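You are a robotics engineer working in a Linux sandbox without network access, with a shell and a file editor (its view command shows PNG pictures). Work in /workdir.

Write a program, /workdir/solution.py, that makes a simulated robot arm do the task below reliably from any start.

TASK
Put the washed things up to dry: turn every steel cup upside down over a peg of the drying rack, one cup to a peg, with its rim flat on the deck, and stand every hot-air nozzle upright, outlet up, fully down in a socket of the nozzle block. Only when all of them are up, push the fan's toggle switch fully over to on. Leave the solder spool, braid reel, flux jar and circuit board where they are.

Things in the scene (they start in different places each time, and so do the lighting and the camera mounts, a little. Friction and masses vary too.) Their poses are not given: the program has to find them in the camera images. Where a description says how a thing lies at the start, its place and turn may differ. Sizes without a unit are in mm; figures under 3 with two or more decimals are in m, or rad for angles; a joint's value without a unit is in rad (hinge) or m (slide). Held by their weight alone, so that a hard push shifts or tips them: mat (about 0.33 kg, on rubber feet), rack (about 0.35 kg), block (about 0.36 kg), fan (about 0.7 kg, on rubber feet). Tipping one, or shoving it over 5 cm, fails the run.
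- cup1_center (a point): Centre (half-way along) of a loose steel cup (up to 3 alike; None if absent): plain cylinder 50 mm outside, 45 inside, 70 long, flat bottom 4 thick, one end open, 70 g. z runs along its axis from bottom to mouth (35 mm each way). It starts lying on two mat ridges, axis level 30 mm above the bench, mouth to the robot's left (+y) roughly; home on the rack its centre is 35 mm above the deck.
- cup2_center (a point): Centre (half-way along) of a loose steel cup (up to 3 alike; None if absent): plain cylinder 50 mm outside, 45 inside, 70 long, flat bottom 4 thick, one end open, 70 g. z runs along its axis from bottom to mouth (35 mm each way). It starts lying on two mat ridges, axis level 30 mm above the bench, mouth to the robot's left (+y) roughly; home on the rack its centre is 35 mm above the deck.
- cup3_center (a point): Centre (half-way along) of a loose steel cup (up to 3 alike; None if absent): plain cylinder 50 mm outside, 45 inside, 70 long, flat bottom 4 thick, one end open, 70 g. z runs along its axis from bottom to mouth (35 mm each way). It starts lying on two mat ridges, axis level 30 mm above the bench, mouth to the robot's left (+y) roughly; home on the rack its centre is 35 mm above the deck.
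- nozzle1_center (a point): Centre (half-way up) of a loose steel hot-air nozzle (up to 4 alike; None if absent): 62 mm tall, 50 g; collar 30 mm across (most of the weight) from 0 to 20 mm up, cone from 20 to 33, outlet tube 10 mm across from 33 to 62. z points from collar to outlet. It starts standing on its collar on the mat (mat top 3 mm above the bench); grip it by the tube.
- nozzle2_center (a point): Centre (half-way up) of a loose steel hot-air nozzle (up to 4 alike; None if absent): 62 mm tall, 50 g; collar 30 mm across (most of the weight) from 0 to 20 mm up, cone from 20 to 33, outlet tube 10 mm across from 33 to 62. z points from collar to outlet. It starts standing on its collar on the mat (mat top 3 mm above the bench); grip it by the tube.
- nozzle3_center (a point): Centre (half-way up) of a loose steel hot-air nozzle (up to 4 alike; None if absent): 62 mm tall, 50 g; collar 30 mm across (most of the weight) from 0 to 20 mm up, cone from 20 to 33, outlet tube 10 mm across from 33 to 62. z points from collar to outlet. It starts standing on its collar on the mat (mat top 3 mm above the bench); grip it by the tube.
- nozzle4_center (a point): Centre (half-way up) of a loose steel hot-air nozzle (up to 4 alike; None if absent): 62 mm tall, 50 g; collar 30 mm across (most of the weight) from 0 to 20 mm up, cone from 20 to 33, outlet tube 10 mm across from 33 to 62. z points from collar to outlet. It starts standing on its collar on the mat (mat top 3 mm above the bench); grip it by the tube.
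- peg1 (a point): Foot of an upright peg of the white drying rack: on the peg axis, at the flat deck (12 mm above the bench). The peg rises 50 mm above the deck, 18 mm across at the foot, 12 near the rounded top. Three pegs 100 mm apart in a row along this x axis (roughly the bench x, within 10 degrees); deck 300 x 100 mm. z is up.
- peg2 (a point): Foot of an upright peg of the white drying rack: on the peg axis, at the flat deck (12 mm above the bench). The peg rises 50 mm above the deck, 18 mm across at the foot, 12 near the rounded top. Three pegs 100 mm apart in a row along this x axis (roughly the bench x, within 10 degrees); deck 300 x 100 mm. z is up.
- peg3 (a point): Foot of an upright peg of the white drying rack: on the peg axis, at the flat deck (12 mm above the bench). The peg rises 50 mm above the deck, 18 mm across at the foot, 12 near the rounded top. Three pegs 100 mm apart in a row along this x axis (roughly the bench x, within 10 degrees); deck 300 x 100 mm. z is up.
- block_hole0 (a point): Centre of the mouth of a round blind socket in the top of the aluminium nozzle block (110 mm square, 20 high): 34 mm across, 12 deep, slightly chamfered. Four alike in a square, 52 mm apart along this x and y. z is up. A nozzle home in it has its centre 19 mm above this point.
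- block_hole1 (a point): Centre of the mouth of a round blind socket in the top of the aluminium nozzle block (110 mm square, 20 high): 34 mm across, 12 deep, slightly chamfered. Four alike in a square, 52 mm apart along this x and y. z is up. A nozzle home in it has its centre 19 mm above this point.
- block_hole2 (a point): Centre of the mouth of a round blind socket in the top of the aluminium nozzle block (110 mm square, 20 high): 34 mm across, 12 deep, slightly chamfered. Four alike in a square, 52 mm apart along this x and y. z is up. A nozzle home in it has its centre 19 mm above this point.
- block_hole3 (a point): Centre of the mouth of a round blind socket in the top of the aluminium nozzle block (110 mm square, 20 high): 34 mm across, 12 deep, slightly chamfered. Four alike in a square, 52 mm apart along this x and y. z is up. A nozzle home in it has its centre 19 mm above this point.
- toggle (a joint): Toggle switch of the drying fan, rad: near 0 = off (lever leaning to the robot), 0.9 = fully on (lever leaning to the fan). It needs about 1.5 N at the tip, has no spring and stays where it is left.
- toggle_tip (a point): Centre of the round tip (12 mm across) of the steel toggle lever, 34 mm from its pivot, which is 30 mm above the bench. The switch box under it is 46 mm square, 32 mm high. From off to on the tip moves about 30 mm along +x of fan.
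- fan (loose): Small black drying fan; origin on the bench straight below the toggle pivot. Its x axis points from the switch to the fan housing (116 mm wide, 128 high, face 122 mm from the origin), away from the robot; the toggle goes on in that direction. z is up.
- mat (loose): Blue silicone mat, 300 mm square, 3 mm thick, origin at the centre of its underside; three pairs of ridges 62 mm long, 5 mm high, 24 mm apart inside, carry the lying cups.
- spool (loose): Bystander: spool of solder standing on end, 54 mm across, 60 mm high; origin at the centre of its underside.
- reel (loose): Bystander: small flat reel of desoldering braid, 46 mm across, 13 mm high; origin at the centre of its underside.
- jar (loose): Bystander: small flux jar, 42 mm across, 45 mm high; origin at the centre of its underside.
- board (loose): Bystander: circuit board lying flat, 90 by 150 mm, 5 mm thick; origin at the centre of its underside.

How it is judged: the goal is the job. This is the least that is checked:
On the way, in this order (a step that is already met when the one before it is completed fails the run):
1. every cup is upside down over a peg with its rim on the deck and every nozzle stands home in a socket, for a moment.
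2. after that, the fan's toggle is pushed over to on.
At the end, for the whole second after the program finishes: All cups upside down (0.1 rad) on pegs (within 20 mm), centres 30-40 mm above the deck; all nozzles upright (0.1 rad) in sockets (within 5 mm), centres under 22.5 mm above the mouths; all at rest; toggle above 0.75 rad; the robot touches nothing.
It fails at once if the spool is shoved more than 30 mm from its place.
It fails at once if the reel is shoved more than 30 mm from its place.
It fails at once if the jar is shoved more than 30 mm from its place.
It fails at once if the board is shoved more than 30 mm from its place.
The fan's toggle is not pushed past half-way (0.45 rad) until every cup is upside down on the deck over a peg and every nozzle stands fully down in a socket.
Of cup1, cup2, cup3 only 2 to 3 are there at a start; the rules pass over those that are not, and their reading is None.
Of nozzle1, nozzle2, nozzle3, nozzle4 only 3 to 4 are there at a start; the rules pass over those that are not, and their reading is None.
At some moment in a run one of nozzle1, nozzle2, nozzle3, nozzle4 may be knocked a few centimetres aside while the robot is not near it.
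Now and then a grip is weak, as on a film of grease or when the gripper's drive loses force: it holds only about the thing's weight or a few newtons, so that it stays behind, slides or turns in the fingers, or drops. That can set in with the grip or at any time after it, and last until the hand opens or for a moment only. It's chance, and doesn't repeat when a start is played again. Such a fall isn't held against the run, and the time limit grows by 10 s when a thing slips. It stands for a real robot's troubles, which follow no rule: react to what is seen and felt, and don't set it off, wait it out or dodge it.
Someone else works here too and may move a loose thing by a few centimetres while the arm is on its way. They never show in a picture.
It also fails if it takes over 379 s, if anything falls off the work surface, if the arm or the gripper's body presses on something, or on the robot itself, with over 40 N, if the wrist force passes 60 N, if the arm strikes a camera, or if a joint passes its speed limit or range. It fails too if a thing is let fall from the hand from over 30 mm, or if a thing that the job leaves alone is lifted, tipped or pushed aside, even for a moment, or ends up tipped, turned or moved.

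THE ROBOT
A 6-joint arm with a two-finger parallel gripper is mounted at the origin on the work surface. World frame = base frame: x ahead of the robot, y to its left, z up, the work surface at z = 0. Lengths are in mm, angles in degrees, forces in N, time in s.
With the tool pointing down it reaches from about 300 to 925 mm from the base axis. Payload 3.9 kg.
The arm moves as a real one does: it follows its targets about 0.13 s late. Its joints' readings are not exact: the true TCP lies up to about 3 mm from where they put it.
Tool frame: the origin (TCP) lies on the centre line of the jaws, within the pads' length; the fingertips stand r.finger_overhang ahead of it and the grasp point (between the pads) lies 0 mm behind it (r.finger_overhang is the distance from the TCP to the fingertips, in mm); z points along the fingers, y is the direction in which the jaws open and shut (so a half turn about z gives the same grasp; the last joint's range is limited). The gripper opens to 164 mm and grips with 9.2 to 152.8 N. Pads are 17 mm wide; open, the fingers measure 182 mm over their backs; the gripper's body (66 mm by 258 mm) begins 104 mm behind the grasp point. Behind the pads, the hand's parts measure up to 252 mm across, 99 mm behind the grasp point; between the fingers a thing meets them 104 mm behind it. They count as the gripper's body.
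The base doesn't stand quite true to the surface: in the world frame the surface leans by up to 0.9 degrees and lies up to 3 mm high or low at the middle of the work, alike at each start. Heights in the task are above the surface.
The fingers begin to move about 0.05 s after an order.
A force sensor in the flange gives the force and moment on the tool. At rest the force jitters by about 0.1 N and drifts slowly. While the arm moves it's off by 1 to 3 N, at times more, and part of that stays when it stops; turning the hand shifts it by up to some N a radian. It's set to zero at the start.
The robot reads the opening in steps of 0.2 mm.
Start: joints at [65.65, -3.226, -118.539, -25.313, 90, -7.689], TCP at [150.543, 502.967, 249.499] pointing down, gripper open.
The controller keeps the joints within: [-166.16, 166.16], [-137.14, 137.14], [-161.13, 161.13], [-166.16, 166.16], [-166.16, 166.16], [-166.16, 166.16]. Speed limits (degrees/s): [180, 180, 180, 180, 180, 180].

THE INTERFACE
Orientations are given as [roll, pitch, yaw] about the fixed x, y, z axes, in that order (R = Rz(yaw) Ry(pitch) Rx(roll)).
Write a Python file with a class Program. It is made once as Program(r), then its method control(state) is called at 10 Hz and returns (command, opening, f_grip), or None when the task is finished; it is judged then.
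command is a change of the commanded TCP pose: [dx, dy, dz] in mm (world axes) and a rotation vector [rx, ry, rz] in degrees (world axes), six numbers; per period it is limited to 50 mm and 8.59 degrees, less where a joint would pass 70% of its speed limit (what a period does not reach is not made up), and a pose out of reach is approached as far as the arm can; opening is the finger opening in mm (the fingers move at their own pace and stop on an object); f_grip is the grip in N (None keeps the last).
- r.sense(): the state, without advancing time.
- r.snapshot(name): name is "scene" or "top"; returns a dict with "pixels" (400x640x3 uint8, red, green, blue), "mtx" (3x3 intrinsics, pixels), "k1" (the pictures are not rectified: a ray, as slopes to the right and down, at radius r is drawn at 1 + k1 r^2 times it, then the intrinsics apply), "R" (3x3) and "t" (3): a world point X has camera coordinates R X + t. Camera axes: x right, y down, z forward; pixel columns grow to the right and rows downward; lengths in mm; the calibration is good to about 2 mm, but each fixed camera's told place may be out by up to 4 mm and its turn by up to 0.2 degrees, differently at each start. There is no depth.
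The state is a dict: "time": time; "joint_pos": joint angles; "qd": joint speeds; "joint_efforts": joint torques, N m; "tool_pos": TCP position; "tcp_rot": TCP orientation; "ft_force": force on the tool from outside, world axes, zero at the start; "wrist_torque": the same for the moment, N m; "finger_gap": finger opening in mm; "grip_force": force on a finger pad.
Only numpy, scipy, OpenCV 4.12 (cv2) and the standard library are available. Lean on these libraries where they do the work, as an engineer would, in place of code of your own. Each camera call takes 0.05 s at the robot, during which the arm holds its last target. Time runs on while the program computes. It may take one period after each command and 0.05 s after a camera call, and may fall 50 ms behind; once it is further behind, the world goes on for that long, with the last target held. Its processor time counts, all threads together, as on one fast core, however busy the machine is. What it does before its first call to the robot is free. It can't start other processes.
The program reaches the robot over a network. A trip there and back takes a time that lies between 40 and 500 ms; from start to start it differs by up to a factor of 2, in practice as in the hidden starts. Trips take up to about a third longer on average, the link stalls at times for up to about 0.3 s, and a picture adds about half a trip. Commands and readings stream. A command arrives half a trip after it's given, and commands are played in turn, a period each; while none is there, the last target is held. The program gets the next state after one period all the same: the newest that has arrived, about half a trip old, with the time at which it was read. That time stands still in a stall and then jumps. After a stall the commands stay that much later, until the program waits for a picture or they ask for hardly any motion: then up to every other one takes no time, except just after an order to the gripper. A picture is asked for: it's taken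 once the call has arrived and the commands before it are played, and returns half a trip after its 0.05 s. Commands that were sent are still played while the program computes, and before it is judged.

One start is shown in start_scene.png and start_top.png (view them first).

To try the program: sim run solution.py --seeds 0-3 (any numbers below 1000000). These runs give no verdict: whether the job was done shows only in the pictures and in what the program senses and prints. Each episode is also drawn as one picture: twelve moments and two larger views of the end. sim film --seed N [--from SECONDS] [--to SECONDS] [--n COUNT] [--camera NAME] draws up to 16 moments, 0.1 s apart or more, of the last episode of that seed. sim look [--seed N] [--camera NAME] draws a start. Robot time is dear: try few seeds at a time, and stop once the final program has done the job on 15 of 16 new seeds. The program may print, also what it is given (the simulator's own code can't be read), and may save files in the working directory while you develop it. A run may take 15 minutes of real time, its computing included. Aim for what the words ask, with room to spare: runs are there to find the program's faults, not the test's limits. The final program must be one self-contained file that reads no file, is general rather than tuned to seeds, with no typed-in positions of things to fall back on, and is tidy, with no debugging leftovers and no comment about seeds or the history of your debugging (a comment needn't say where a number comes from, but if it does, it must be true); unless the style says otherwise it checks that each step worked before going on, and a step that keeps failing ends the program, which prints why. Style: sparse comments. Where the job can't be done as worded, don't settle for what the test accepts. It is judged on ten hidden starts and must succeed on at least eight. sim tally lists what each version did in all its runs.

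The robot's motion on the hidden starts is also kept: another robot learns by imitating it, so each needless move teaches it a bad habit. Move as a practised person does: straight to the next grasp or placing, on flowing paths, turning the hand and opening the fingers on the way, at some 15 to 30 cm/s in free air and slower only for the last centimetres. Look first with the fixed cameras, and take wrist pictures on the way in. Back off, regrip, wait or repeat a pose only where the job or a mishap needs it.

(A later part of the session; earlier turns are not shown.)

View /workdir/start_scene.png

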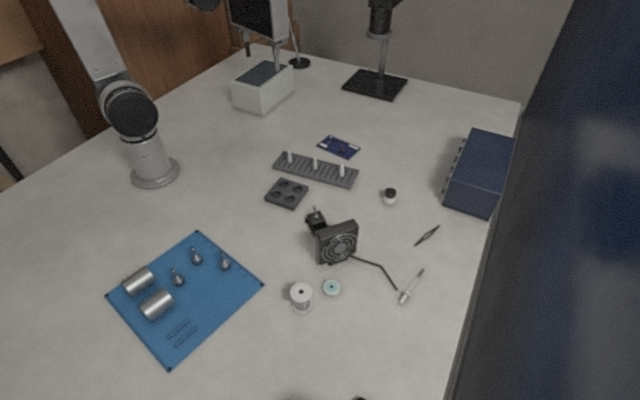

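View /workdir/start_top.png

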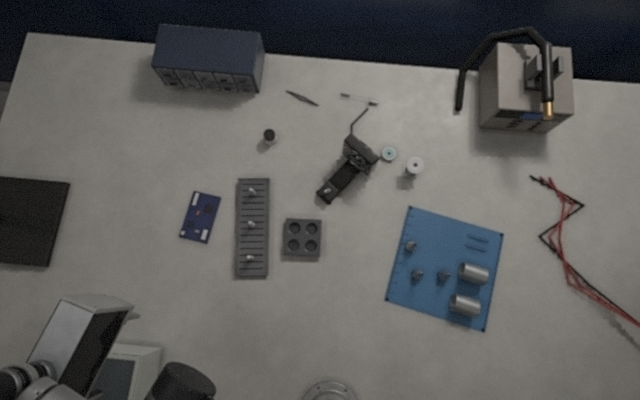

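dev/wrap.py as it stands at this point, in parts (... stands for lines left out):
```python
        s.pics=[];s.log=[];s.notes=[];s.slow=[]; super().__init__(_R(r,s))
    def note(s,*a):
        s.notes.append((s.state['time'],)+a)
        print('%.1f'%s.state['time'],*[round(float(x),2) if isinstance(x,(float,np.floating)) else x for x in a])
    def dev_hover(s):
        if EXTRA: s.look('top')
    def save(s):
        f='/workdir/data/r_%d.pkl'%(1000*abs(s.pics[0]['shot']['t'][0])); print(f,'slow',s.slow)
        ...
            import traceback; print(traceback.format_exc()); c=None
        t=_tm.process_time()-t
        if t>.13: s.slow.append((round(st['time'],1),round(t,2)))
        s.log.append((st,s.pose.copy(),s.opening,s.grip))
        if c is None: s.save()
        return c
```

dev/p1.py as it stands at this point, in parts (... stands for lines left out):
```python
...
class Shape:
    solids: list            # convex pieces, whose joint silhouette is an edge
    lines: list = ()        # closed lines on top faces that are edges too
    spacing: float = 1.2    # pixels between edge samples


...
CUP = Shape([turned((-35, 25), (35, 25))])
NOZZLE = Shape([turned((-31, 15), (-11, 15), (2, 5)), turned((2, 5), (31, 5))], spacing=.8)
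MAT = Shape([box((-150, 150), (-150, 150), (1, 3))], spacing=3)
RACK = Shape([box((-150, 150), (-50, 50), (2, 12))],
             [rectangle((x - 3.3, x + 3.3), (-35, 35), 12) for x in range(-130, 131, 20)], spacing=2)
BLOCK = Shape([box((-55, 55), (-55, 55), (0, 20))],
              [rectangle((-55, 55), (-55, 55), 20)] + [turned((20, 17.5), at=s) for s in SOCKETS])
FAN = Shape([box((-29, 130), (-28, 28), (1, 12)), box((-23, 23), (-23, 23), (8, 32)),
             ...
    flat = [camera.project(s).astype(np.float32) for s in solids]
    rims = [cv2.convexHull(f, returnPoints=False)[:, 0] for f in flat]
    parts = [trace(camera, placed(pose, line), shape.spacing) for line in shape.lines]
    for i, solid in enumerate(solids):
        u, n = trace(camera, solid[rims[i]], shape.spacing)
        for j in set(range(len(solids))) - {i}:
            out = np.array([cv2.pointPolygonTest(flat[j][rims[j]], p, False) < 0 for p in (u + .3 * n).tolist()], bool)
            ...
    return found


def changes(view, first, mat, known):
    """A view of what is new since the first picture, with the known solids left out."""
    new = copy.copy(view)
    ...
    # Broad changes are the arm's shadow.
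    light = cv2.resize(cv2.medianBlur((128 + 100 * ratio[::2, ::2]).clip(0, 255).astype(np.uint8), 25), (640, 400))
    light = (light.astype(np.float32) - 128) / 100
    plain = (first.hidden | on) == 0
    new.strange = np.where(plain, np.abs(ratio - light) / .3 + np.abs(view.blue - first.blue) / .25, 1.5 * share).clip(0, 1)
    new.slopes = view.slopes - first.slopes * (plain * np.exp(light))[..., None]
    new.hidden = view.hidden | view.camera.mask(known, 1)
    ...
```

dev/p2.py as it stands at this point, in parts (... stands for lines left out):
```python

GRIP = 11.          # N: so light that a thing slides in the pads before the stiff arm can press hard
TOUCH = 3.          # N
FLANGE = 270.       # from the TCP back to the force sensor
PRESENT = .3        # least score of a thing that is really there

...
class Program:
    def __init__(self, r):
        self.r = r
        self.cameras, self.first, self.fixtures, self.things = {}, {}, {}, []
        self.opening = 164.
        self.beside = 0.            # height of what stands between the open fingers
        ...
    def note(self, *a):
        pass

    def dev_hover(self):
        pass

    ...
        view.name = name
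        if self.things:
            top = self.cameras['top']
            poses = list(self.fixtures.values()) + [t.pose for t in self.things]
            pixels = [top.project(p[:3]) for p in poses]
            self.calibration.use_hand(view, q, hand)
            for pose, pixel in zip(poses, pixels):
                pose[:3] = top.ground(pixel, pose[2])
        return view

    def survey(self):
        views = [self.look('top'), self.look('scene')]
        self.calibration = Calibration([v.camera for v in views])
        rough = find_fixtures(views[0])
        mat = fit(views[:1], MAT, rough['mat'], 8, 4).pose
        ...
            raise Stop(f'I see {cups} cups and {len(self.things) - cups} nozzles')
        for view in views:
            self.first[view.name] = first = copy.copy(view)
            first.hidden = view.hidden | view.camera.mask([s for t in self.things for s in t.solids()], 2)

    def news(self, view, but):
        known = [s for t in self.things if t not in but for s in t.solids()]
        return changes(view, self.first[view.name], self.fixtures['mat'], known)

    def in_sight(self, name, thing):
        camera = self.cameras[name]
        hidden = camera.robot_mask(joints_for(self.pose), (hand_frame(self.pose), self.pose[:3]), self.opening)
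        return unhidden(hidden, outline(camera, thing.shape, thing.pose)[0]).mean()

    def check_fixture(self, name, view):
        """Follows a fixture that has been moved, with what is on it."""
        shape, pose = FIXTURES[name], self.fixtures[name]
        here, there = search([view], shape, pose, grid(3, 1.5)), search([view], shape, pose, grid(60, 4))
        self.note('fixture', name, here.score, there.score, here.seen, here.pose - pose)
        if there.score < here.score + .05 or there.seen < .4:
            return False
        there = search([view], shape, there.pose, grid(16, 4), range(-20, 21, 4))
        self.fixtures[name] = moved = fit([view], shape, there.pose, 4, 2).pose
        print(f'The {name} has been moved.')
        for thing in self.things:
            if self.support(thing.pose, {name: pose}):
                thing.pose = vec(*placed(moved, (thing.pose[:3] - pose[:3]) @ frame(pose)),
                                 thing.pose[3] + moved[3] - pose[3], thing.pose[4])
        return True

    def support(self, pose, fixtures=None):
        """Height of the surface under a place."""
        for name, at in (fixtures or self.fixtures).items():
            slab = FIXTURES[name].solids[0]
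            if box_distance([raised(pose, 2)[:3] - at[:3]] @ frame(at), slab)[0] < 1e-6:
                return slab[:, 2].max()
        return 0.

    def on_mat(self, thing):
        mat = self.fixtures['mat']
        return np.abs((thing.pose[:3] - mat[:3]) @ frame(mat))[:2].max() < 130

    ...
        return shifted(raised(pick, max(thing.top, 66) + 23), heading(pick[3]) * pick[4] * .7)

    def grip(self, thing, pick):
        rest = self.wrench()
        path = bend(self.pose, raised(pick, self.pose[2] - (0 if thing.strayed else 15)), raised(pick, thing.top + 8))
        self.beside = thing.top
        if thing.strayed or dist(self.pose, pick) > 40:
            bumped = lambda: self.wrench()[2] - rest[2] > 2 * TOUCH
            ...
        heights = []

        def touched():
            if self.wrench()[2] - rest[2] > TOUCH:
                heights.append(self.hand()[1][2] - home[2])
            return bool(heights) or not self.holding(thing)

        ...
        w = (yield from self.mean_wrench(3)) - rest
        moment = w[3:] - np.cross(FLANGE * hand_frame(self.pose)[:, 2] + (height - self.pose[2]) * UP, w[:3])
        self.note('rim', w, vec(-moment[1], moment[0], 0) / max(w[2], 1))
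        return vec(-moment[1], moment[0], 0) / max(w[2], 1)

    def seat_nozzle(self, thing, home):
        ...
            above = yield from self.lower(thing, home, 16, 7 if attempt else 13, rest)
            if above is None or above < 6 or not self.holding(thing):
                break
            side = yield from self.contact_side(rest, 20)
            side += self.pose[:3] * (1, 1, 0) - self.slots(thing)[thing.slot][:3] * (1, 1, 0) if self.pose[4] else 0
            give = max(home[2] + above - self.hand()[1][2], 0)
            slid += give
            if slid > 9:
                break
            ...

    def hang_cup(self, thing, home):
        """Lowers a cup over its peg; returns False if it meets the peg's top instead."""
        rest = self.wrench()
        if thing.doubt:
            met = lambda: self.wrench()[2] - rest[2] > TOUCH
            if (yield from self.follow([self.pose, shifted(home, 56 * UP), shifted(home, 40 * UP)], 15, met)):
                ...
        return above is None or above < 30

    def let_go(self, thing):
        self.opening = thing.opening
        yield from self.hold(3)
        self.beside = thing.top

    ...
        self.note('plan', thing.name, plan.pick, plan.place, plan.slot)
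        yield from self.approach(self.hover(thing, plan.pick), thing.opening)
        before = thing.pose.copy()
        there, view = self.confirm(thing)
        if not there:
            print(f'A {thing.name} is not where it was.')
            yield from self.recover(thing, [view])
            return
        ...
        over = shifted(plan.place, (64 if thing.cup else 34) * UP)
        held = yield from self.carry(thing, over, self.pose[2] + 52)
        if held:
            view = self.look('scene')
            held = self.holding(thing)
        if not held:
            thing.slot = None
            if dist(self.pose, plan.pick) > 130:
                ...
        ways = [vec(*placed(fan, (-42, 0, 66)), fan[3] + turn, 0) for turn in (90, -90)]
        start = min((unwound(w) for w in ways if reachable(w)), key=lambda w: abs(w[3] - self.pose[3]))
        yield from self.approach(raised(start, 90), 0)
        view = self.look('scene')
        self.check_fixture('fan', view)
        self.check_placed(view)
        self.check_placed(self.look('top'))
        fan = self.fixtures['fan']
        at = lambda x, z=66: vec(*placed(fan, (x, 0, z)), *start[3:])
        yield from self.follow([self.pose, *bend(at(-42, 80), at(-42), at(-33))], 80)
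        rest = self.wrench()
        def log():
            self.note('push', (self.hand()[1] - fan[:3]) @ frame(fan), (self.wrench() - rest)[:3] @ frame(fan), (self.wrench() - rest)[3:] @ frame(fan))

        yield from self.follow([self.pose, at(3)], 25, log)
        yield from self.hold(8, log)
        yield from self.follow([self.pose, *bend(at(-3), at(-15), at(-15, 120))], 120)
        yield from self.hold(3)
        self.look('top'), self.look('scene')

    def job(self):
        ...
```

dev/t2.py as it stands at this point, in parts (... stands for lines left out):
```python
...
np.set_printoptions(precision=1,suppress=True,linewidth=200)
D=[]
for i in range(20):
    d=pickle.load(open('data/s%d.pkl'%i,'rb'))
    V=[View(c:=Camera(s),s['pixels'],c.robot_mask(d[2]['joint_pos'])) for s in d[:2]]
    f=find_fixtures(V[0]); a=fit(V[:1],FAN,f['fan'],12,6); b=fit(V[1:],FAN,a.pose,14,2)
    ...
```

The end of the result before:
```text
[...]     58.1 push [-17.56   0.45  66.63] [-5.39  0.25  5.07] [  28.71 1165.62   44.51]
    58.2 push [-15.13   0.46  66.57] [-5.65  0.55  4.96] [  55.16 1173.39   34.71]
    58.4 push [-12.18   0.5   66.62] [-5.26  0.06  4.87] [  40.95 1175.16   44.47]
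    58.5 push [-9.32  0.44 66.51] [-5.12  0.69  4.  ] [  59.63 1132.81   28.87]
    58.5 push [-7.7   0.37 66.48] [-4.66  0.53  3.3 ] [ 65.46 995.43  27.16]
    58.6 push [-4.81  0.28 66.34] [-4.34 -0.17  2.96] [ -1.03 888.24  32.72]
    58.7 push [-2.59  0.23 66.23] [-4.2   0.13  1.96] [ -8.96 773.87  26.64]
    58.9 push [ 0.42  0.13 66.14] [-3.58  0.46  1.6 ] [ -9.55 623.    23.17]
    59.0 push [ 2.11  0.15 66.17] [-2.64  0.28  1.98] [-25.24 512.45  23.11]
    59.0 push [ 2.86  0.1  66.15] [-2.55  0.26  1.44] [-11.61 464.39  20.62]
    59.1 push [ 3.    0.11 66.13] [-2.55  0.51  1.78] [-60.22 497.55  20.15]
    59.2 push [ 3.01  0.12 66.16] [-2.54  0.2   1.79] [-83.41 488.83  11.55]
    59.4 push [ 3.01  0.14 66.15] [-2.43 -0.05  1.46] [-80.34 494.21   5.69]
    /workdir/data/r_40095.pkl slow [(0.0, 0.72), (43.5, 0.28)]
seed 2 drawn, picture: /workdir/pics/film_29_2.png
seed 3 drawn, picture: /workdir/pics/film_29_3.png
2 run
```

```bash
cd /workdir; sed -i 's/s.opening,s.grip))/s.opening,0))/' dev/wrap.py; rm data/r_*; sim film --seed 2 --from 61.5 --to 66 --n 6; sim film --seed 3 --from 56.5 --to 61.5 --n 6
```

View /workdir/pics/film_29_2.png

View /workdir/pics/film_29_3.png

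```text
picture: /workdir/pics/part_1_2.png
picture: /workdir/pics/part_2_3.png
```

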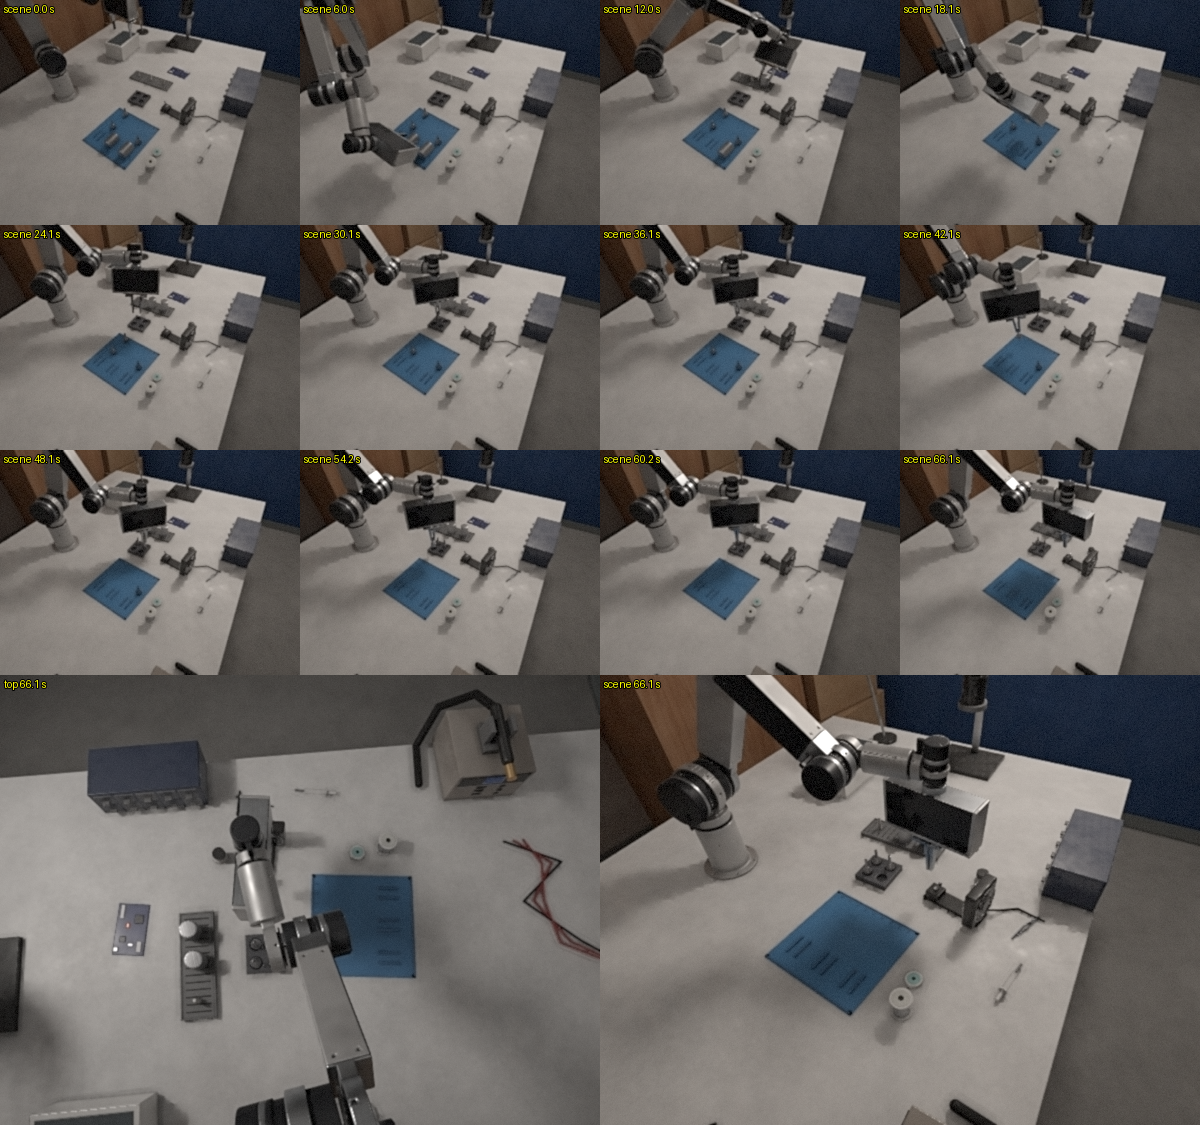

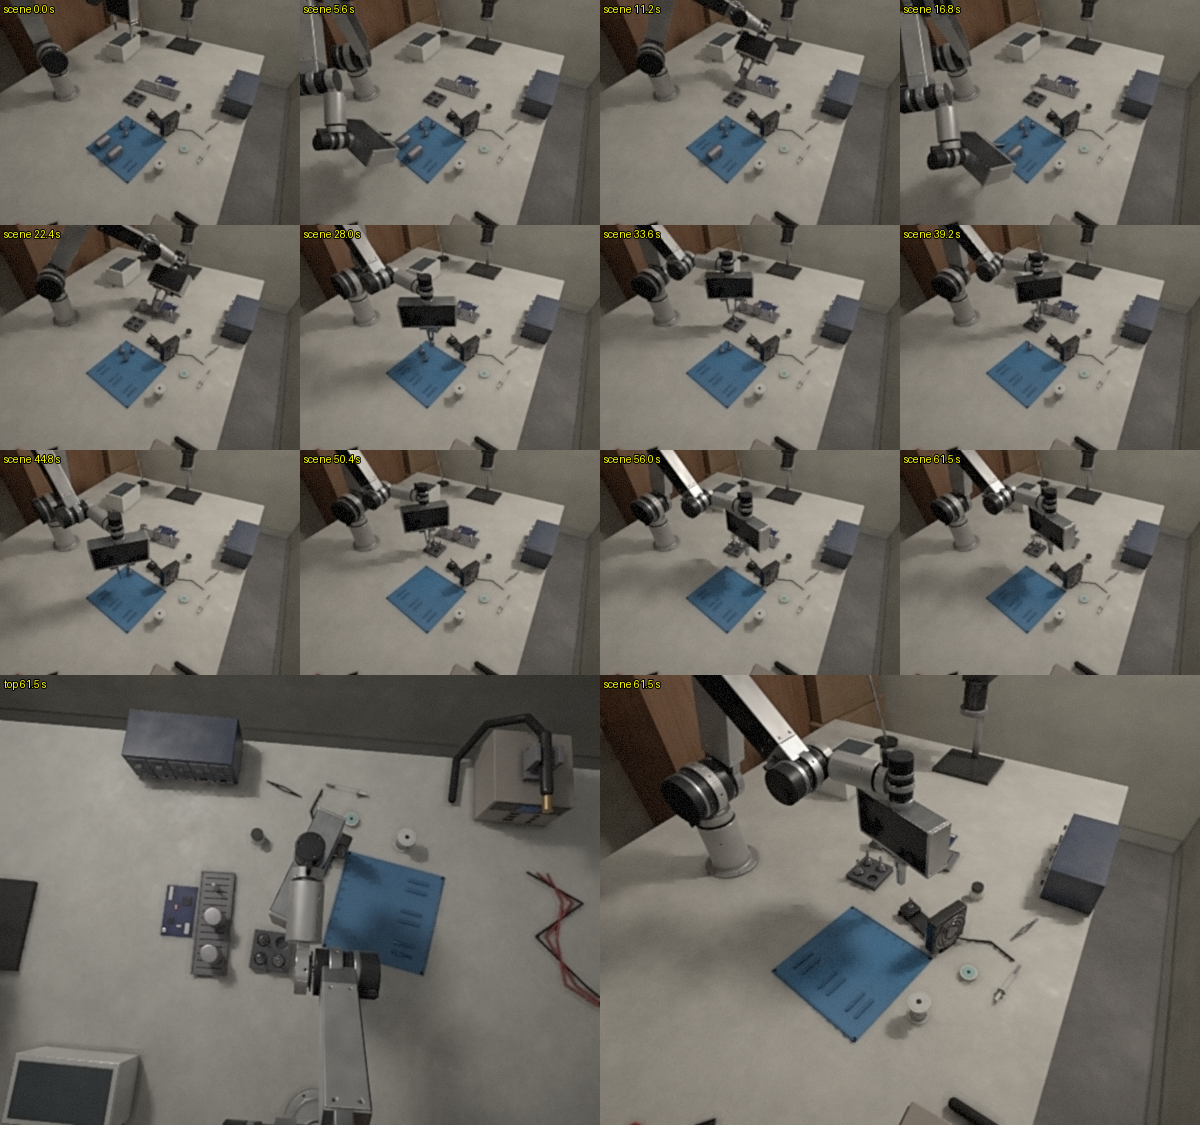

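```bash
cd /workdir; python3 - <<'E'
s=open('dev/p1.py').read()
a=s.index("RACK = Shape("); b=s.index("BLOCK = Shape")
s=s[:a]+'''RACK = Shape([box((-150, 150), (-50, 50), (2, 12))], [rectangle((-150, 150), (-50, 50), 12)],
             [turned((12, 9), (58, 6), at=p) for p in PEGS], spacing=2)
'''+s[b:]
s=s.replace("    spacing: float = 1.2 ","    posts: list = ()        # convex pieces that stand out against the rest\n    spacing: float = 1.2 ")
s=s.replace('''    for i, solid in enumerate(solids):
        u, n = trace(''','''    for post in (placed(pose, p) for p in shape.posts):
        parts.append(trace(camera, post[cv2.convexHull(camera.project(post).astype(np.float32), returnPoints=False)[:, 0]], .7))
    for i, solid in enumerate(solids):
        u, n = trace(''')
s=s.replace('''def changes(view''','''def edge_patch(view, hidden, pose, corners, margin, cell):
    """A level patch of the picture, in a thing's frame, as edge directions that ignore which side is bright."""
    low, high = corners.min(0), corners.max(0)
    axes = [np.arange(a - margin, b + margin, cell) for a, b in zip(low[:2], high[:2])]
    u = view.camera.project(placed(pose, np.stack(np.meshgrid(*axes, [high[2]], indexing='ij'), -1)[:, :, 0]))
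    g = sample(view.slopes, u)
    g, ok = g[..., 0] + 1j * g[..., 1], unhidden(hidden, u)
    g = ok * g * g / (np.abs(g) ** 2 + .04 ** 2)
    return np.float32(np.dstack([g.real, g.imag])), np.float32(ok)


def track(first, was, view, hidden, pose, corners, reach, turns):
    """Where a flat thing that stood at was in the first picture is now, near pose."""
    cell, fits = 2, []
    old, old_ok = edge_patch(first, first.hidden, was, corners, 8, cell)
    energy = (old ** 2).sum(-1)
    for turn in turns:
        p = pose + vec(0, 0, 0, turn, 0)
        new, ok = edge_patch(view, hidden, p, corners, 8 + reach, cell)
        seen = cv2.matchTemplate(ok, energy, cv2.TM_CCORR)
        match = cv2.matchTemplate(new, old, cv2.TM_CCORR) / np.sqrt(
            np.maximum(seen, .4 * energy.sum()) * (cv2.matchTemplate((new ** 2).sum(-1), old_ok, cv2.TM_CCORR) + 1))
        i, j = np.add(np.unravel_index(match[1:-1, 1:-1].argmax(), np.subtract(match.shape, 2)), 1)
        peak = [k + np.clip((a - c) / min(2 * (a + c) - 4 * b, -1e-9), -1, 1)
                for k, (a, b, c) in ((i, match[i - 1:i + 2, j]), (j, match[i, j - 1:j + 2]))]
        fits.append(Fit(vec(*placed(p, np.r_[cell * np.array(peak) - reach, 0]), *p[3:]), match[i, j], seen[i, j] / energy.sum()))
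    return max(fits, key=lambda f: f.score)


def changes(view''')
s=s.replace("    plain = (first.hidden | on) == 0\n","    plain = (first.hidden | on) == 0\n")
open('dev/p1.py','w').write(s)

s=open('dev/p2.py').read()
s=s.replace("FLANGE = 270. ","FLANGE = 246. ")
a=s.index("    def check_fixture("); b=s.index("    def support(")
s=s[:a]+'''    def check_fixture(self, name, view):
        """Follows a fixture, and what is on it; returns True if it has been moved by much."""
        pose, first = self.fixtures[name], self.first[view.name]
        hidden = view.hidden | view.camera.mask([s for t in self.things for s in t.solids()], 2)
        seek = lambda *where: track(first, self.at_first[name], view, hidden, where[0], FIXTURES[name].solids[0], *where[1:])
        found = seek(pose, 6, (0,))
        self.note('fixture', name, view.name, found.score, found.seen, found.pose - pose)
        if found.score < .8 or dist(found.pose, pose) > 3:
            found = seek(seek(pose, 60, range(-15, 16, 3)).pose, 6, np.arange(-2, 2.1, .5))
            self.note('fixture again', found.score, found.seen, found.pose - pose)
        if found.score < .45 or found.seen < .4 or dist(found.pose, pose) < 1:
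            return False
        moved = self.fixtures[name] = found.pose
        for thing in self.things:
            if self.support(thing.pose, {name: pose}) and thing is not self.load:
                thing.pose = vec(*placed(moved, (thing.pose[:3] - pose[:3]) @ frame(pose)),
                                 thing.pose[3] + moved[3] - pose[3], thing.pose[4])
        if dist(moved, pose) < 3:
            return False
        print(f'The {name} has been moved.')
        for old in self.empty.values():
            old.hidden = old.hidden | old.camera.mask([placed(p, s) for p in (pose, moved)
                                                       for s in [*FIXTURES[name].solids, *FIXTURES[name].posts]], 4)
        return True

'''+s[b:]
s=s.replace("self.cameras, self.first, self.fixtures, self.things = {}, {}, {}, []","self.cameras, self.first, self.empty, self.fixtures, self.things = {}, {}, {}, {}, []\n        self.load = None")
s=s.replace("poses = list(self.fixtures.values()) + [t.pose for t in self.things]","poses = [*self.fixtures.values(), *self.at_first.values(), *(t.pose for t in self.things)]")
s=s.replace('''                pose[:3] = top.ground(pixel, pose[2])
''','''                pose[:3] = top.ground(pixel, pose[2])
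            self.learn_background(view)
''')
s=s.replace('''            first.hidden = view.hidden | view.camera.mask([s for t in self.things for s in t.solids()], 2)
''','''            first.hidden = view.hidden | view.camera.mask([s for t in self.things for s in t.solids()], 2)
            self.empty[view.name] = copy.copy(first)
        self.at_first = {name: pose.copy() for name, pose in self.fixtures.items()}

    def learn_background(self, view):
        """Fills in the parts of the picture of the empty scene that were hidden or have gone stale."""
        old = self.empty[view.name]
        fill = old.hidden > (view.hidden | view.camera.mask([s for t in self.things for s in t.solids()], 4))
        if fill.sum() > 50:
            old.grey, old.blue = np.where(fill, view.grey, old.grey), np.where(fill, view.blue, old.blue)
            old.slopes, old.hidden = np.where(fill[..., None], view.slopes, old.slopes), old.hidden & ~fill
''')
s=s.replace("changes(view, self.first[view.name],","changes(view, self.empty[view.name],")
s=s.replace('''        if held:
            view = self.look('scene')
''','''        if held:
            self.load, thing.pose = thing, shifted(plan.goal, over[:3] - plan.place[:3])
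            view = self.look('scene')
''')
s=s.replace('''        self.opening = thing.opening
        yield from self.hold(3)''','''        self.opening, self.load = thing.opening, None
        yield from self.hold(3)''')
s=s.replace('''            if self.wrench()[2] - rest[2] > TOUCH:
                heights''','''            # A nozzle is let slide down the socket's chamfer.
            chamfer = not thing.cup and 5 < self.hand()[1][2] - home[2] < 13
            if self.wrench()[2] - rest[2] > (2.5 * TOUCH if chamfer else TOUCH):
                heights''')
s=s.replace('''            side = yield from self.contact_side(rest, 20)
''','''            side = yield from self.contact_side(rest, 20)
            if side is None:
                continue
''')
s=s.replace('''        return vec(-moment[1], moment[0], 0) / max(w[2], 1)''','''        return vec(-moment[1], moment[0], 0) / w[2] if w[2] > TOUCH else None''')
a=s.index("        at = lambda x, z=66"); b=s.index("        rest = self.wrench()\n\n        def log")
s=s[:a]+'''        at = lambda x, z: vec(*placed(fan, (x, 0, z)), *start[3:])
        # The finger's back follows the lever's ball as that rises and rolls, or friction would drag the fan.
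        stroke = [at(34 * np.sin(a) - 16, 32 + 34 * np.cos(a) + 6 * a) for a in np.linspace(-.55, .45, 12)]
        yield from self.follow([self.pose, *bend(at(-42, 75), at(-42, 57.5), stroke[0])], 80)
'''+s[b:]
s=s.replace("[self.pose, at(3)], 25, log","[*stroke, at(5, 65)], 20, log").replace("bend(at(-3), at(-15), at(-15, 120))","bend(at(-3, 65), at(-15, 65), at(-15, 120))")
s=s.replace("        self.look('top'), self.look('scene')\n","        self.look('top'), self.check_fixture('fan', self.look('scene'))\n")
s=s.replace("        there, view = self.confirm(thing)\n","        there, view = self.confirm(thing)\n        self.dev_hover('top' if view.name == 'scene' else 'scene')\n").replace("def dev_hover(self)","def dev_hover(self, n='top')")
open('dev/p2.py','w').write(s)
s=open('dev/wrap.py').read()
s=s.replace("def dev_hover(s):\n        if EXTRA: s.look('top')","def dev_hover(s,n='top'):\n        if EXTRA: s.r.snapshot(n)")
s=s.replace("        print('%.1f'%s.state","        if a[0] not in ('push','plan','grip'): print('%.1f'%s.state")
open('dev/wrap.py','w').write(s)
E
cat > dev/t5.py <<'E'
import sys,pickle,time; sys.path.insert(0,'dev')
from p1 import *
np.set_printoptions(precision=1,suppress=True,linewidth=200)
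E=[]
for i in range(20):
    d=pickle.load(open('data/s%d.pkl'%i,'rb'))
    V=[View(c:=Camera(s),s['pixels'],c.robot_mask(d[2]['joint_pos'])) for s in d[:2]]
    f=find_fixtures(V[0]); C=Calibration([v.camera for v in V]); a=fit(V[:1],MAT,f['mat'],8,4).pose; C.use_mat(V,[a,fit(V[1:],MAT,a,16).pose])
    b=fit(V[:1],BLOCK,f['block'],10,8).pose; b2=fit(V[1:],BLOCK,b,6).pose; C.use_block([b,b2])
    r=[fit(v,RACK,f['rack'],10,6) for v in (V,V[:1],V[1:])]
    E.append(np.r_[(b2-b)[:2],(r[1].pose-r[0].pose)[:2],(r[2].pose-r[0].pose)[:2],[100*x.score for x in r]])
E=np.array(E);print(E,E.mean(0),E.std(0))
E
python3 dev/t5.py; (cat dev/p1.py dev/p2.py; echo "EXTRA=1"; cat dev/wrap.py) > dev/run.py; sim run dev/run.py --seeds 2-5
```

```text
[[-1.2 -1.5  0.2  0.7  0.  -1.7 56.  55.9 57.4]
 [ 1.3 -0.5 -0.2 -0.2  0.5  1.3 54.4 61.8 47. ]
 [ 3.8 -1.6 -0.2  1.1  1.1 -2.5 49.6 53.8 47.6]
 [ 1.6 -3.5 -0.6 -0.4  3.2  1.  48.3 49.1 48.7]
 [-1.5  0.9  0.6 -0.2  0.6 -3.8 57.2 67.3 48.9]
 [ 0.2 -2.2  0.2  3.4  0.5  0.1 53.2 54.8 52.3]
 [ 0.2 -2.5 -0.2 -0.1  0.7 -4.1 56.4 64.1 50.1]
 [ 3.6 -0.7 -1.1 -0.9  0.7  1.1 56.  57.4 56. ]
 [ 0.  -4.5  0.7  0.8 -0.3 -2.8 55.8 63.7 49.6]
 [ 0.2 -2.5  0.1  1.1  0.3 -2.1 54.4 53.4 57.9]
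 [-1.3 -1.7  0.1 -0.5 -0.8  0.8 49.  58.1 40.5]
 [-0.9 -2.5  0.2  0.3  1.3 -3.6 59.5 66.3 53.3]
 [ 2.7 -2.5  0.9  4.1  0.  -2.7 53.5 55.  56. ]
 [ 3.6 -2.5 -2.8 -0.3  1.1 -1.1 47.  50.5 44.9]
 [ 1.3 -2.4  0.2  0.3 -0.8  3.1 56.3 59.  54.3]
 [ 4.2 -1.8  0.7  0.7 -0.6 -1.3 57.7 56.1 60.3]
 [-0.2 -1.1  0.9  1.1 -0.2 -2.1 56.3 62.  53.2]
 [ 0.4 -2.3 -0.2 -0.1  0.1  0.4 55.8 57.5 54.2]
 [ 0.5 -1.   0.  -0.2  2.2 -5.3 58.2 68.3 48.7]
 [ 3.1 -0.8  0.5  0.8  0.7 -4.3 58.8 62.5 57.3]] [ 1.1 -1.9  0.   0.6  0.5 -1.5 54.7 58.8 51.9] [1.8 1.1 0.8 1.2 1.  2.2 3.5 5.3 4.9]
seed 2: ran (66.86 s, 0.95 s of it while the program computed)
  peaks (forces smoothed over 0.04 s; joint_speed as a share of its limit): {'wrist_N': 25.07, 'joint_speed': 0.52}; upsets: ['rack was moved 19 mm at 9.3 s', 'nozzle3 knocked at 61.3 s']
  printed:
    5.1 sharpen cup 0.14 0.92 [0. 0. 0. 0. 0.]
    10.1 fixture rack scene 0.46 0.93 [ 5.79 -6.21  0.    0.    0.  ]
    10.1 fixture again 0.68 0.95 [16.61 -9.3   0.    0.    0.  ]
    The rack has been moved.
    12.7 touch cup [np.float64(-1.9040964547052326)] [559.47 365.1   47.76  82.96  45.  ] [   -1.77    -0.78     7.47 -1300.47   324.83  -259.85]
    16.4 sharpen cup 0.13 0.89 [0.   0.25 0.   0.   0.  ]
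    21.5 fixture rack scene 0.69 0.77 [ 0.12 -0.38  0.    0.    0.  ]
    21.5 fixture again 0.69 0.78 [ 0.14 -0.4   0.    0.    0.  ]
    23.3 touch cup [np.float64(3.414714663851818)] [459.27 363.53  47.76  82.96  45.  ] [   -3.38    -0.72    14.18 -2509.08   709.83  -532.95]
    26.2 confirm scene nozzle 0.39 1.0 [ 0.  -4.5  0.   0.   0. ]
    29.6 fixture block scene 0.91 0.82 [ 0.02 -0.08  0.    0.    0.  ]
    31.3 touch nozzle [np.float64(10.22567642949592)] [444.54 200.23  66.   135.     0.  ] [ -3.05  -0.17  15.82 -13.21 775.37 -15.63]
    31.9 rim [  -4.97   -0.67   24.36 -190.23 1303.24    5.19] [6.62 0.31 0.  ]
    33.4 touch nozzle [np.float64(10.415382677754522)] [441.34 200.08  61.04 135.     0.  ] [ -1.3    0.51   8.77 133.78 365.47 -19.43]
    34.0 rim [  -3.61    2.33   20.52  619.05 1067.43   -8.92] [-0.2  -3.23  0.  ]
    36.9 touch nozzle [np.float64(0.8811828770920442)] [441.54 203.27  60.07 135.     0.  ] [  -0.04   -1.28    6.88 -289.93  145.59   -3.48]
    39.4 confirm scene nozzle 0.47 1.0 [ 2.9 -3.3  0.   0.   0. ]
    43.1 fixture block scene 0.91 0.59 [ 0.19 -0.01  0.    0.    0.  ]
    44.8 touch nozzle [np.float64(9.463593197898774)] [494.98 201.1   66.   135.     0.  ] [ -1.5    0.85  12.71  30.06 516.09   1.15]
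    45.4 rim [  -4.73   -0.29   24.73 -221.69 1252.31    0.38] [ 5.74 -5.55  0.  ]
    48.3 touch nozzle [np.float64(-0.8109010976671627)] [492.68 203.32  62.37 135.     0.  ] [   0.67    0.14    3.55 -131.69   44.95   -1.23]
    51.0 confirm scene nozzle 0.54 1.0 [-0.2  0.2  0.   0.   0. ]
    54.8 fixture block scene 0.91 0.39 [ 0.53 -0.07  0.    0.    0.  ]
    57.6 touch nozzle [np.float64(-2.58594212877032)] [440.81 151.27  66.   135.     0.  ] [   0.25   -2.1     8.65 -677.69   95.98   25.46]
    59.7 fixture fan scene 0.89 1.0 [ 0.33 -0.14  0.    0.    0.  ]
    59.7 placed scene cup 2 0.0 0.0
    59.7 placed scene cup 1 0.1 0.08
    59.7 placed scene nozzle 3 0.57 1.0
    59.7 placed scene nozzle 1 0.51 1.0
    59.7 placed scene nozzle 0 0.48 1.0
    60.0 placed top cup 2 0.32 1.0
    60.0 placed top cup 1 0.71 1.0
    60.0 placed top nozzle 3 0.0 0.0
    60.0 placed top nozzle 1 0.0 0.0
    60.0 placed top nozzle 0 0.0 0.0
    65.3 fixture fan scene 0.42 1.0 [6.26 1.58 0.   0.   0.  ]
    65.3 fixture again 0.81 1.0 [14.1 -1.5  0.   0.   0. ]
    The fan has been moved.
    /workdir/data/r_123578.pkl slow [(0.0, 0.66), (9.6, 0.14), (21.1, 0.14)]
seed 3: ran (66.89 s, 1.19 s of it while the program computed)
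  peaks (forces smoothed over 0.04 s; joint_speed as a share of its limit): {'wrist_N': 22.42, 'joint_speed': 0.48}; upsets: ['rack was moved 25 mm at 2.8 s', 'nozzle3 knocked at 32.2 s']
  printed:
    5.4 sharpen cup 0.14 0.93 [0.25 0.25 0.   0.   0.  ]
    10.6 fixture rack scene 0.34 0.93 [-5.79  5.85  0.    0.    0.  ]
    10.6 fixture again 0.72 0.88 [-12.52  20.55   0.     0.     0.  ]
    The rack has been moved.
    12.9 touch cup [np.float64(3.7227238859393808)] [410.56 324.84  47.76  79.37  45.  ] [   -4.48    -0.88    23.06 -4282.11  1641.94  -743.75]
    16.9 sharpen cup 0.13 0.91 [-2.   0.5  0.   0.   0. ]
    22.1 fixture rack scene 0.65 0.76 [-0.02 -0.65  0.    0.    0.  ]
    22.1 fixture again 0.65 0.76 [ 0.01 -0.7   0.    0.    0.  ]
    24.1 touch cup [np.float64(3.791097875404745)] [510.64 326.83  47.76  79.37  45.  ] [   -3.58    -0.01    18.85 -3428.8   1454.89  -635.43]
    27.2 confirm scene nozzle 0.45 1.0 [-2.9 -2.6  0.   0.   0. ]
    31.1 fixture block scene 0.93 0.81 [-0.25  0.22  0.    0.    0.  ]
    34.1 touch nozzle [np.float64(-2.0773750750437685)] [416.28 188.45  66.   120.     0.  ] [  -1.5    -0.2     9.5  -110.62  454.52   10.3 ]
    36.6 confirm scene nozzle 0.44 0.9 [ 0.5 -0.7  0.   0.   0. ]
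    40.5 fixture block scene 0.88 0.59 [0.09 0.09 0.   0.   0.  ]
    43.5 touch nozzle [np.float64(-2.059352181276239)] [468.34 184.74  66.   135.     0.  ] [  0.13   0.77   6.3  118.46 166.27   6.87]
    46.1 confirm scene nozzle 0.05 0.92 [10.3 14.7  0.   0.   0. ]
    A nozzle is not where it was.
    47.0 fixture mat top 0.89 0.54 [-1.35  0.31  0.    0.    0.  ]
    47.0 find nozzle [(0.6, 0.59, array([522.2, -30.2,  34. ,   0. ,   0. ])), (0.53, 0.46, array([479.4 , 322.7 ,  27.  ,  62.25,  90.  ])), (0.43, 0.56, array([492.2, 298. ,  43. ,   0. ,   0. ]))] 0.08
    47.0 sharpen nozzle 0.13 1.0 [0.5 3.  0.  0.  0. ]
    47.0 found [522.7 -27.2  34.    0.    0. ] None False False
    48.5 confirm scene nozzle 0.45 1.0 [-1.1 -1.6  0.   0.   0. ]
    52.2 fixture block scene 0.88 0.36 [0.34 0.16 0.   0.   0.  ]
    54.0 touch nozzle [np.float64(9.933854106041352)] [412.75 137.29  66.   135.     0.  ] [ -1.52   1.37  12.72 219.11 577.81 -10.46]
    54.5 rim [ -0.33   1.56   7.45 301.29 151.27  -9.17] [ -7.22 -21.6    0.  ]
    56.9 touch nozzle [np.float64(3.680455512442961)] [413.77 140.32  60.89 135.     0.  ] [  -0.13   -0.99    6.62 -221.18  177.99  -12.88]
    59.2 fixture fan scene 0.94 1.0 [-0.11 -0.04  0.    0.    0.  ]
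    59.2 placed scene cup 0 0.0 0.0
    59.2 placed scene cup 1 0.0 0.0
    59.2 placed scene nozzle 3 0.43 0.82
    59.2 placed scene nozzle 0 0.51 1.0
    59.2 placed scene nozzle 1 0.41 1.0
    59.7 placed top cup 0 0.3 1.0
    59.7 placed top cup 1 0.64 1.0
    59.7 placed top nozzle 3 0.56 0.78
    59.7 placed top nozzle 0 0.0 0.0
    59.7 placed top nozzle 1 0.55 0.62
    65.3 fixture fan scene 0.46 1.0 [7.13 2.15 0.   0.   0.  ]
    65.3 fixture again 0.79 1.0 [13.59 -3.21  0.   -0.5   0.  ]
    The fan has been moved.
    /workdir/data/r_40095.pkl slow [(0.0, 0.64), (10.1, 0.14), (21.7, 0.13), (45.6, 0.35)]
seed 4: ran (73.08 s, 0.71 s of it while the program computed)
  peaks (forces smoothed over 0.04 s; joint_speed as a share of its limit): {'wrist_N': 23.67, 'joint_speed': 0.46}
  printed:
    6.3 sharpen cup 0.14 1.0 [0.25 1.25 0.   0.   0.  ]
    12.2 fixture rack scene 0.83 0.93 [0.64 0.44 0.   0.   0.  ]
    14.4 touch cup [np.float64(2.123612696648287)] [365.75 276.5   47.76  84.6   45.  ] [   -4.25    -1.1     19.99 -3662.22  1211.72  -777.94]
    18.8 sharpen cup 0.13 0.97 [0.   2.75 0.   0.   0.  ]
    24.8 fixture rack scene 0.84 0.67 [0.3  0.01 0.   0.   0.  ]
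    26.9 touch cup [np.float64(1.652072131746877)] [466.03 286.2   47.76  84.6   45.  ] [   -3.6     -0.13    12.86 -2396.13   659.22  -515.64]
    30.5 confirm scene nozzle 0.41 0.87 [ 3.  -2.5  0.   0.   0. ]
    35.1 fixture block scene 0.9 0.76 [-0.03 -0.07  0.    0.    0.  ]
    37.1 touch nozzle [np.float64(9.135269203025175)] [498.99 150.73  66.   135.     0.  ] [ -3.     1.57  12.45 305.51 873.51 -24.32]
    37.8 rim [ -0.32   1.49   3.7  252.02 154.01  -5.91] [-16.37 -50.34   0.  ]
    39.9 touch nozzle [np.float64(4.852114307659669)] [499.98 153.77  58.68 135.     0.  ] [  -1.21   -0.97    7.38 -381.98  349.31   -1.95]
    43.0 confirm scene nozzle 0.44 1.0 [ 0.5 -0.7  0.   0.   0. ]
    47.5 fixture block scene 0.79 0.56 [ 5.55 -6.4   0.    0.    0.  ]
    47.5 fixture again 0.85 0.56 [ 5.71 -6.57  0.    0.    0.  ]
    The block has been moved.
    51.0 touch nozzle [np.float64(-2.737034638368506)] [556.84 141.89  66.   120.     0.  ] [ -1.21   0.2    9.48 -64.51 613.65  20.55]
    54.3 confirm scene nozzle 0.45 0.97 [ 2.9 -1.1  0.   0.   0. ]
    58.9 fixture block scene 0.84 0.35 [0.33 0.1  0.   0.   0.  ]
    61.0 touch nozzle [np.float64(8.227334602731531)] [501.4   93.58  66.   120.     0.  ] [  -3.73    1.13   15.01  431.07 1000.77    0.15]
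    61.5 rim [-0.16 -0.65 -0.47 -8.09  8.09 -2.59] [ 40.14 181.95   0.  ]
    62.8 touch nozzle [np.float64(-2.906404721117106)] [501.4   93.58  66.   120.     0.  ] [ -2.26  -0.6   10.2  -66.34 569.19  -9.23]
    65.0 fixture fan scene 0.89 1.0 [-0.2   0.12  0.    0.    0.  ]
    65.0 placed scene cup 0 0.43 0.54
    65.0 placed scene cup 1 0.29 0.15
    65.0 placed scene nozzle 0 0.36 1.0
    65.0 placed scene nozzle 1 0.21 1.0
    65.0 placed scene nozzle 3 0.21 0.86
    65.6 placed top cup 0 0.55 1.0
    65.6 placed top cup 1 0.49 1.0
    65.6 placed top nozzle 0 0.0 0.0
    65.6 placed top nozzle 1 0.0 0.0
    65.6 placed top nozzle 3 0.0 0.0
    71.5 fixture fan scene 0.4 1.0 [6.33 0.19 0.   0.   0.  ]
    71.5 fixture again 0.87 1.0 [15.17 -4.94  0.    0.5   0.  ]
    The fan has been moved.
    /workdir/data/r_33501.pkl slow [(0.0, 0.62)]
seed 5: ran (77.8 s, 0.99 s of it while the program computed)
  peaks (forces smoothed over 0.04 s; joint_speed as a share of its limit): {'wrist_N': 24.98, 'joint_speed': 0.47}; upsets: ['nozzle4 knocked at 60.7 s']
  printed:
    5.9 sharpen cup 0.14 1.0 [ 0.25 -0.5   0.    0.    0.  ]
    11.0 fixture rack scene 0.67 0.93 [ 0.41 -0.03  0.    0.    0.  ]
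    11.0 fixture again 0.67 0.93 [ 0.44 -0.17  0.    0.5   0.  ]
    12.9 touch cup [np.float64(2.9266258301491916)] [467.96 214.74  47.76  99.48  45.  ] [   -3.16    -0.2     13.1  -2400.43   413.09  -539.13]
    16.6 sharpen cup 0.13 0.97 [-4.25 -0.5   0.    0.    0.  ]
    A cup has slipped.
    20.3 sharpen cup 0.13 1.0 [0.   0.25 0.   0.   0.  ]
    25.2 fixture rack scene 0.79 0.76 [ 0.01 -0.12  0.    0.    0.  ]
    25.2 fixture again 0.79 0.76 [ 0.02 -0.12  0.    0.5   0.  ]
    27.1 touch cup [np.float64(2.656178844178278)] [567.96 210.87  47.76  99.48  45.  ] [   -1.3      0.32    10.63 -1881.28   252.98  -380.9 ]
    30.1 confirm scene nozzle 0.38 1.0 [ 0.5 -6.2  0.   0.   0. ]
    33.7 fixture block scene 0.85 0.85 [0.1  0.01 0.   0.   0.  ]
    35.4 touch nozzle [np.float64(9.628251380120403)] [502.45 101.24  66.   135.     0.  ] [ -1.13   1.42   7.51 236.56 282.26  -4.11]
    36.1 rim [  -4.17    5.93   24.75 1378.18 1126.81   -9.16] [  4.27 -15.19   0.  ]
    39.2 touch nozzle [np.float64(-0.2930127457004872)] [501.58 104.32  63.34 135.     0.  ] [  -0.7    -0.72    6.05 -222.49  120.8     2.73]
    42.0 confirm scene nozzle 0.35 1.0 [ 1.3 -1.3  0.   0.   0. ]
    45.9 fixture block scene 0.81 0.65 [-0.17  0.13  0.    0.    0.  ]
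    48.5 touch nozzle [np.float64(-1.4210977131879474)] [554.   104.82  66.   120.     0.  ] [ -0.82  -0.67   3.09 -80.72 -20.2    6.72]
    51.2 confirm scene nozzle 0.47 1.0 [-3.5 -2.3  0.   0.   0. ]
    55.2 fixture block scene 0.86 0.44 [0.01 0.08 0.   0.   0.  ]
    57.1 touch nozzle [np.float64(8.018115131187926)] [504.14  50.57  66.   135.     0.  ] [   0.93   -1.61   12.28 -488.79 -169.09  -13.48]
    57.7 rim [   0.31   -0.01    0.56   -4.34 -119.99    3.75] [30.03 -1.14  0.  ]
    58.9 touch nozzle [np.float64(-2.8020144172266583)] [504.14  50.57  66.   135.     0.  ] [ -1.9   -0.     8.65 -21.08 468.8  -20.38]
    61.5 confirm scene nozzle 0.38 1.0 [-1.5 -1.2  0.   0.   0. ]
    65.5 fixture block scene 0.69 0.29 [-0.95 -0.42  0.    0.    0.  ]
    65.5 fixture again 0.71 0.29 [-0.87 -0.17  0.    0.    0.  ]
    68.4 touch nozzle [np.float64(-1.9328226614317146)] [556.2   52.75  66.   120.     0.  ] [  0.32   0.14   3.72   7.03   6.37 -11.69]
    70.4 fixture fan scene 0.95 1.0 [0.14 0.09 0.   0.   0.  ]
    70.4 placed scene cup 1 0.37 0.25
    70.4 placed scene cup 2 0.0 0.0
    70.4 placed scene nozzle 3 0.38 1.0
    70.4 placed scene nozzle 2 0.45 1.0
    70.4 placed scene nozzle 1 0.56 1.0
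    70.4 placed scene nozzle 0 0.49 1.0
    70.8 placed top cup 1 0.6 1.0
    70.8 placed top cup 2 0.59 1.0
    70.8 placed top nozzle 3 0.0 0.0
    70.8 placed top nozzle 2 0.0 0.0
    70.8 placed top nozzle 1 0.14 0.05
    70.8 placed top nozzle 0 0.0 0.0
    76.3 fixture fan scene 0.33 1.0 [ 6.34 -0.07  0.    0.    0.  ]
    76.3 fixture again 0.72 1.0 [13.79 -4.88  0.    0.5   0.  ]
    The fan has been moved.
    /workdir/data/r_127092.pkl slow [(0.0, 0.64), (10.5, 0.14)]
seed 2 drawn, picture: /workdir/pics/film_33_2.png
seed 3 drawn, picture: /workdir/pics/film_33_3.png
seed 4 drawn, picture: /workdir/pics/film_33_4.png
seed 5 drawn, picture: /workdir/pics/film_33_5.png
4 run
```

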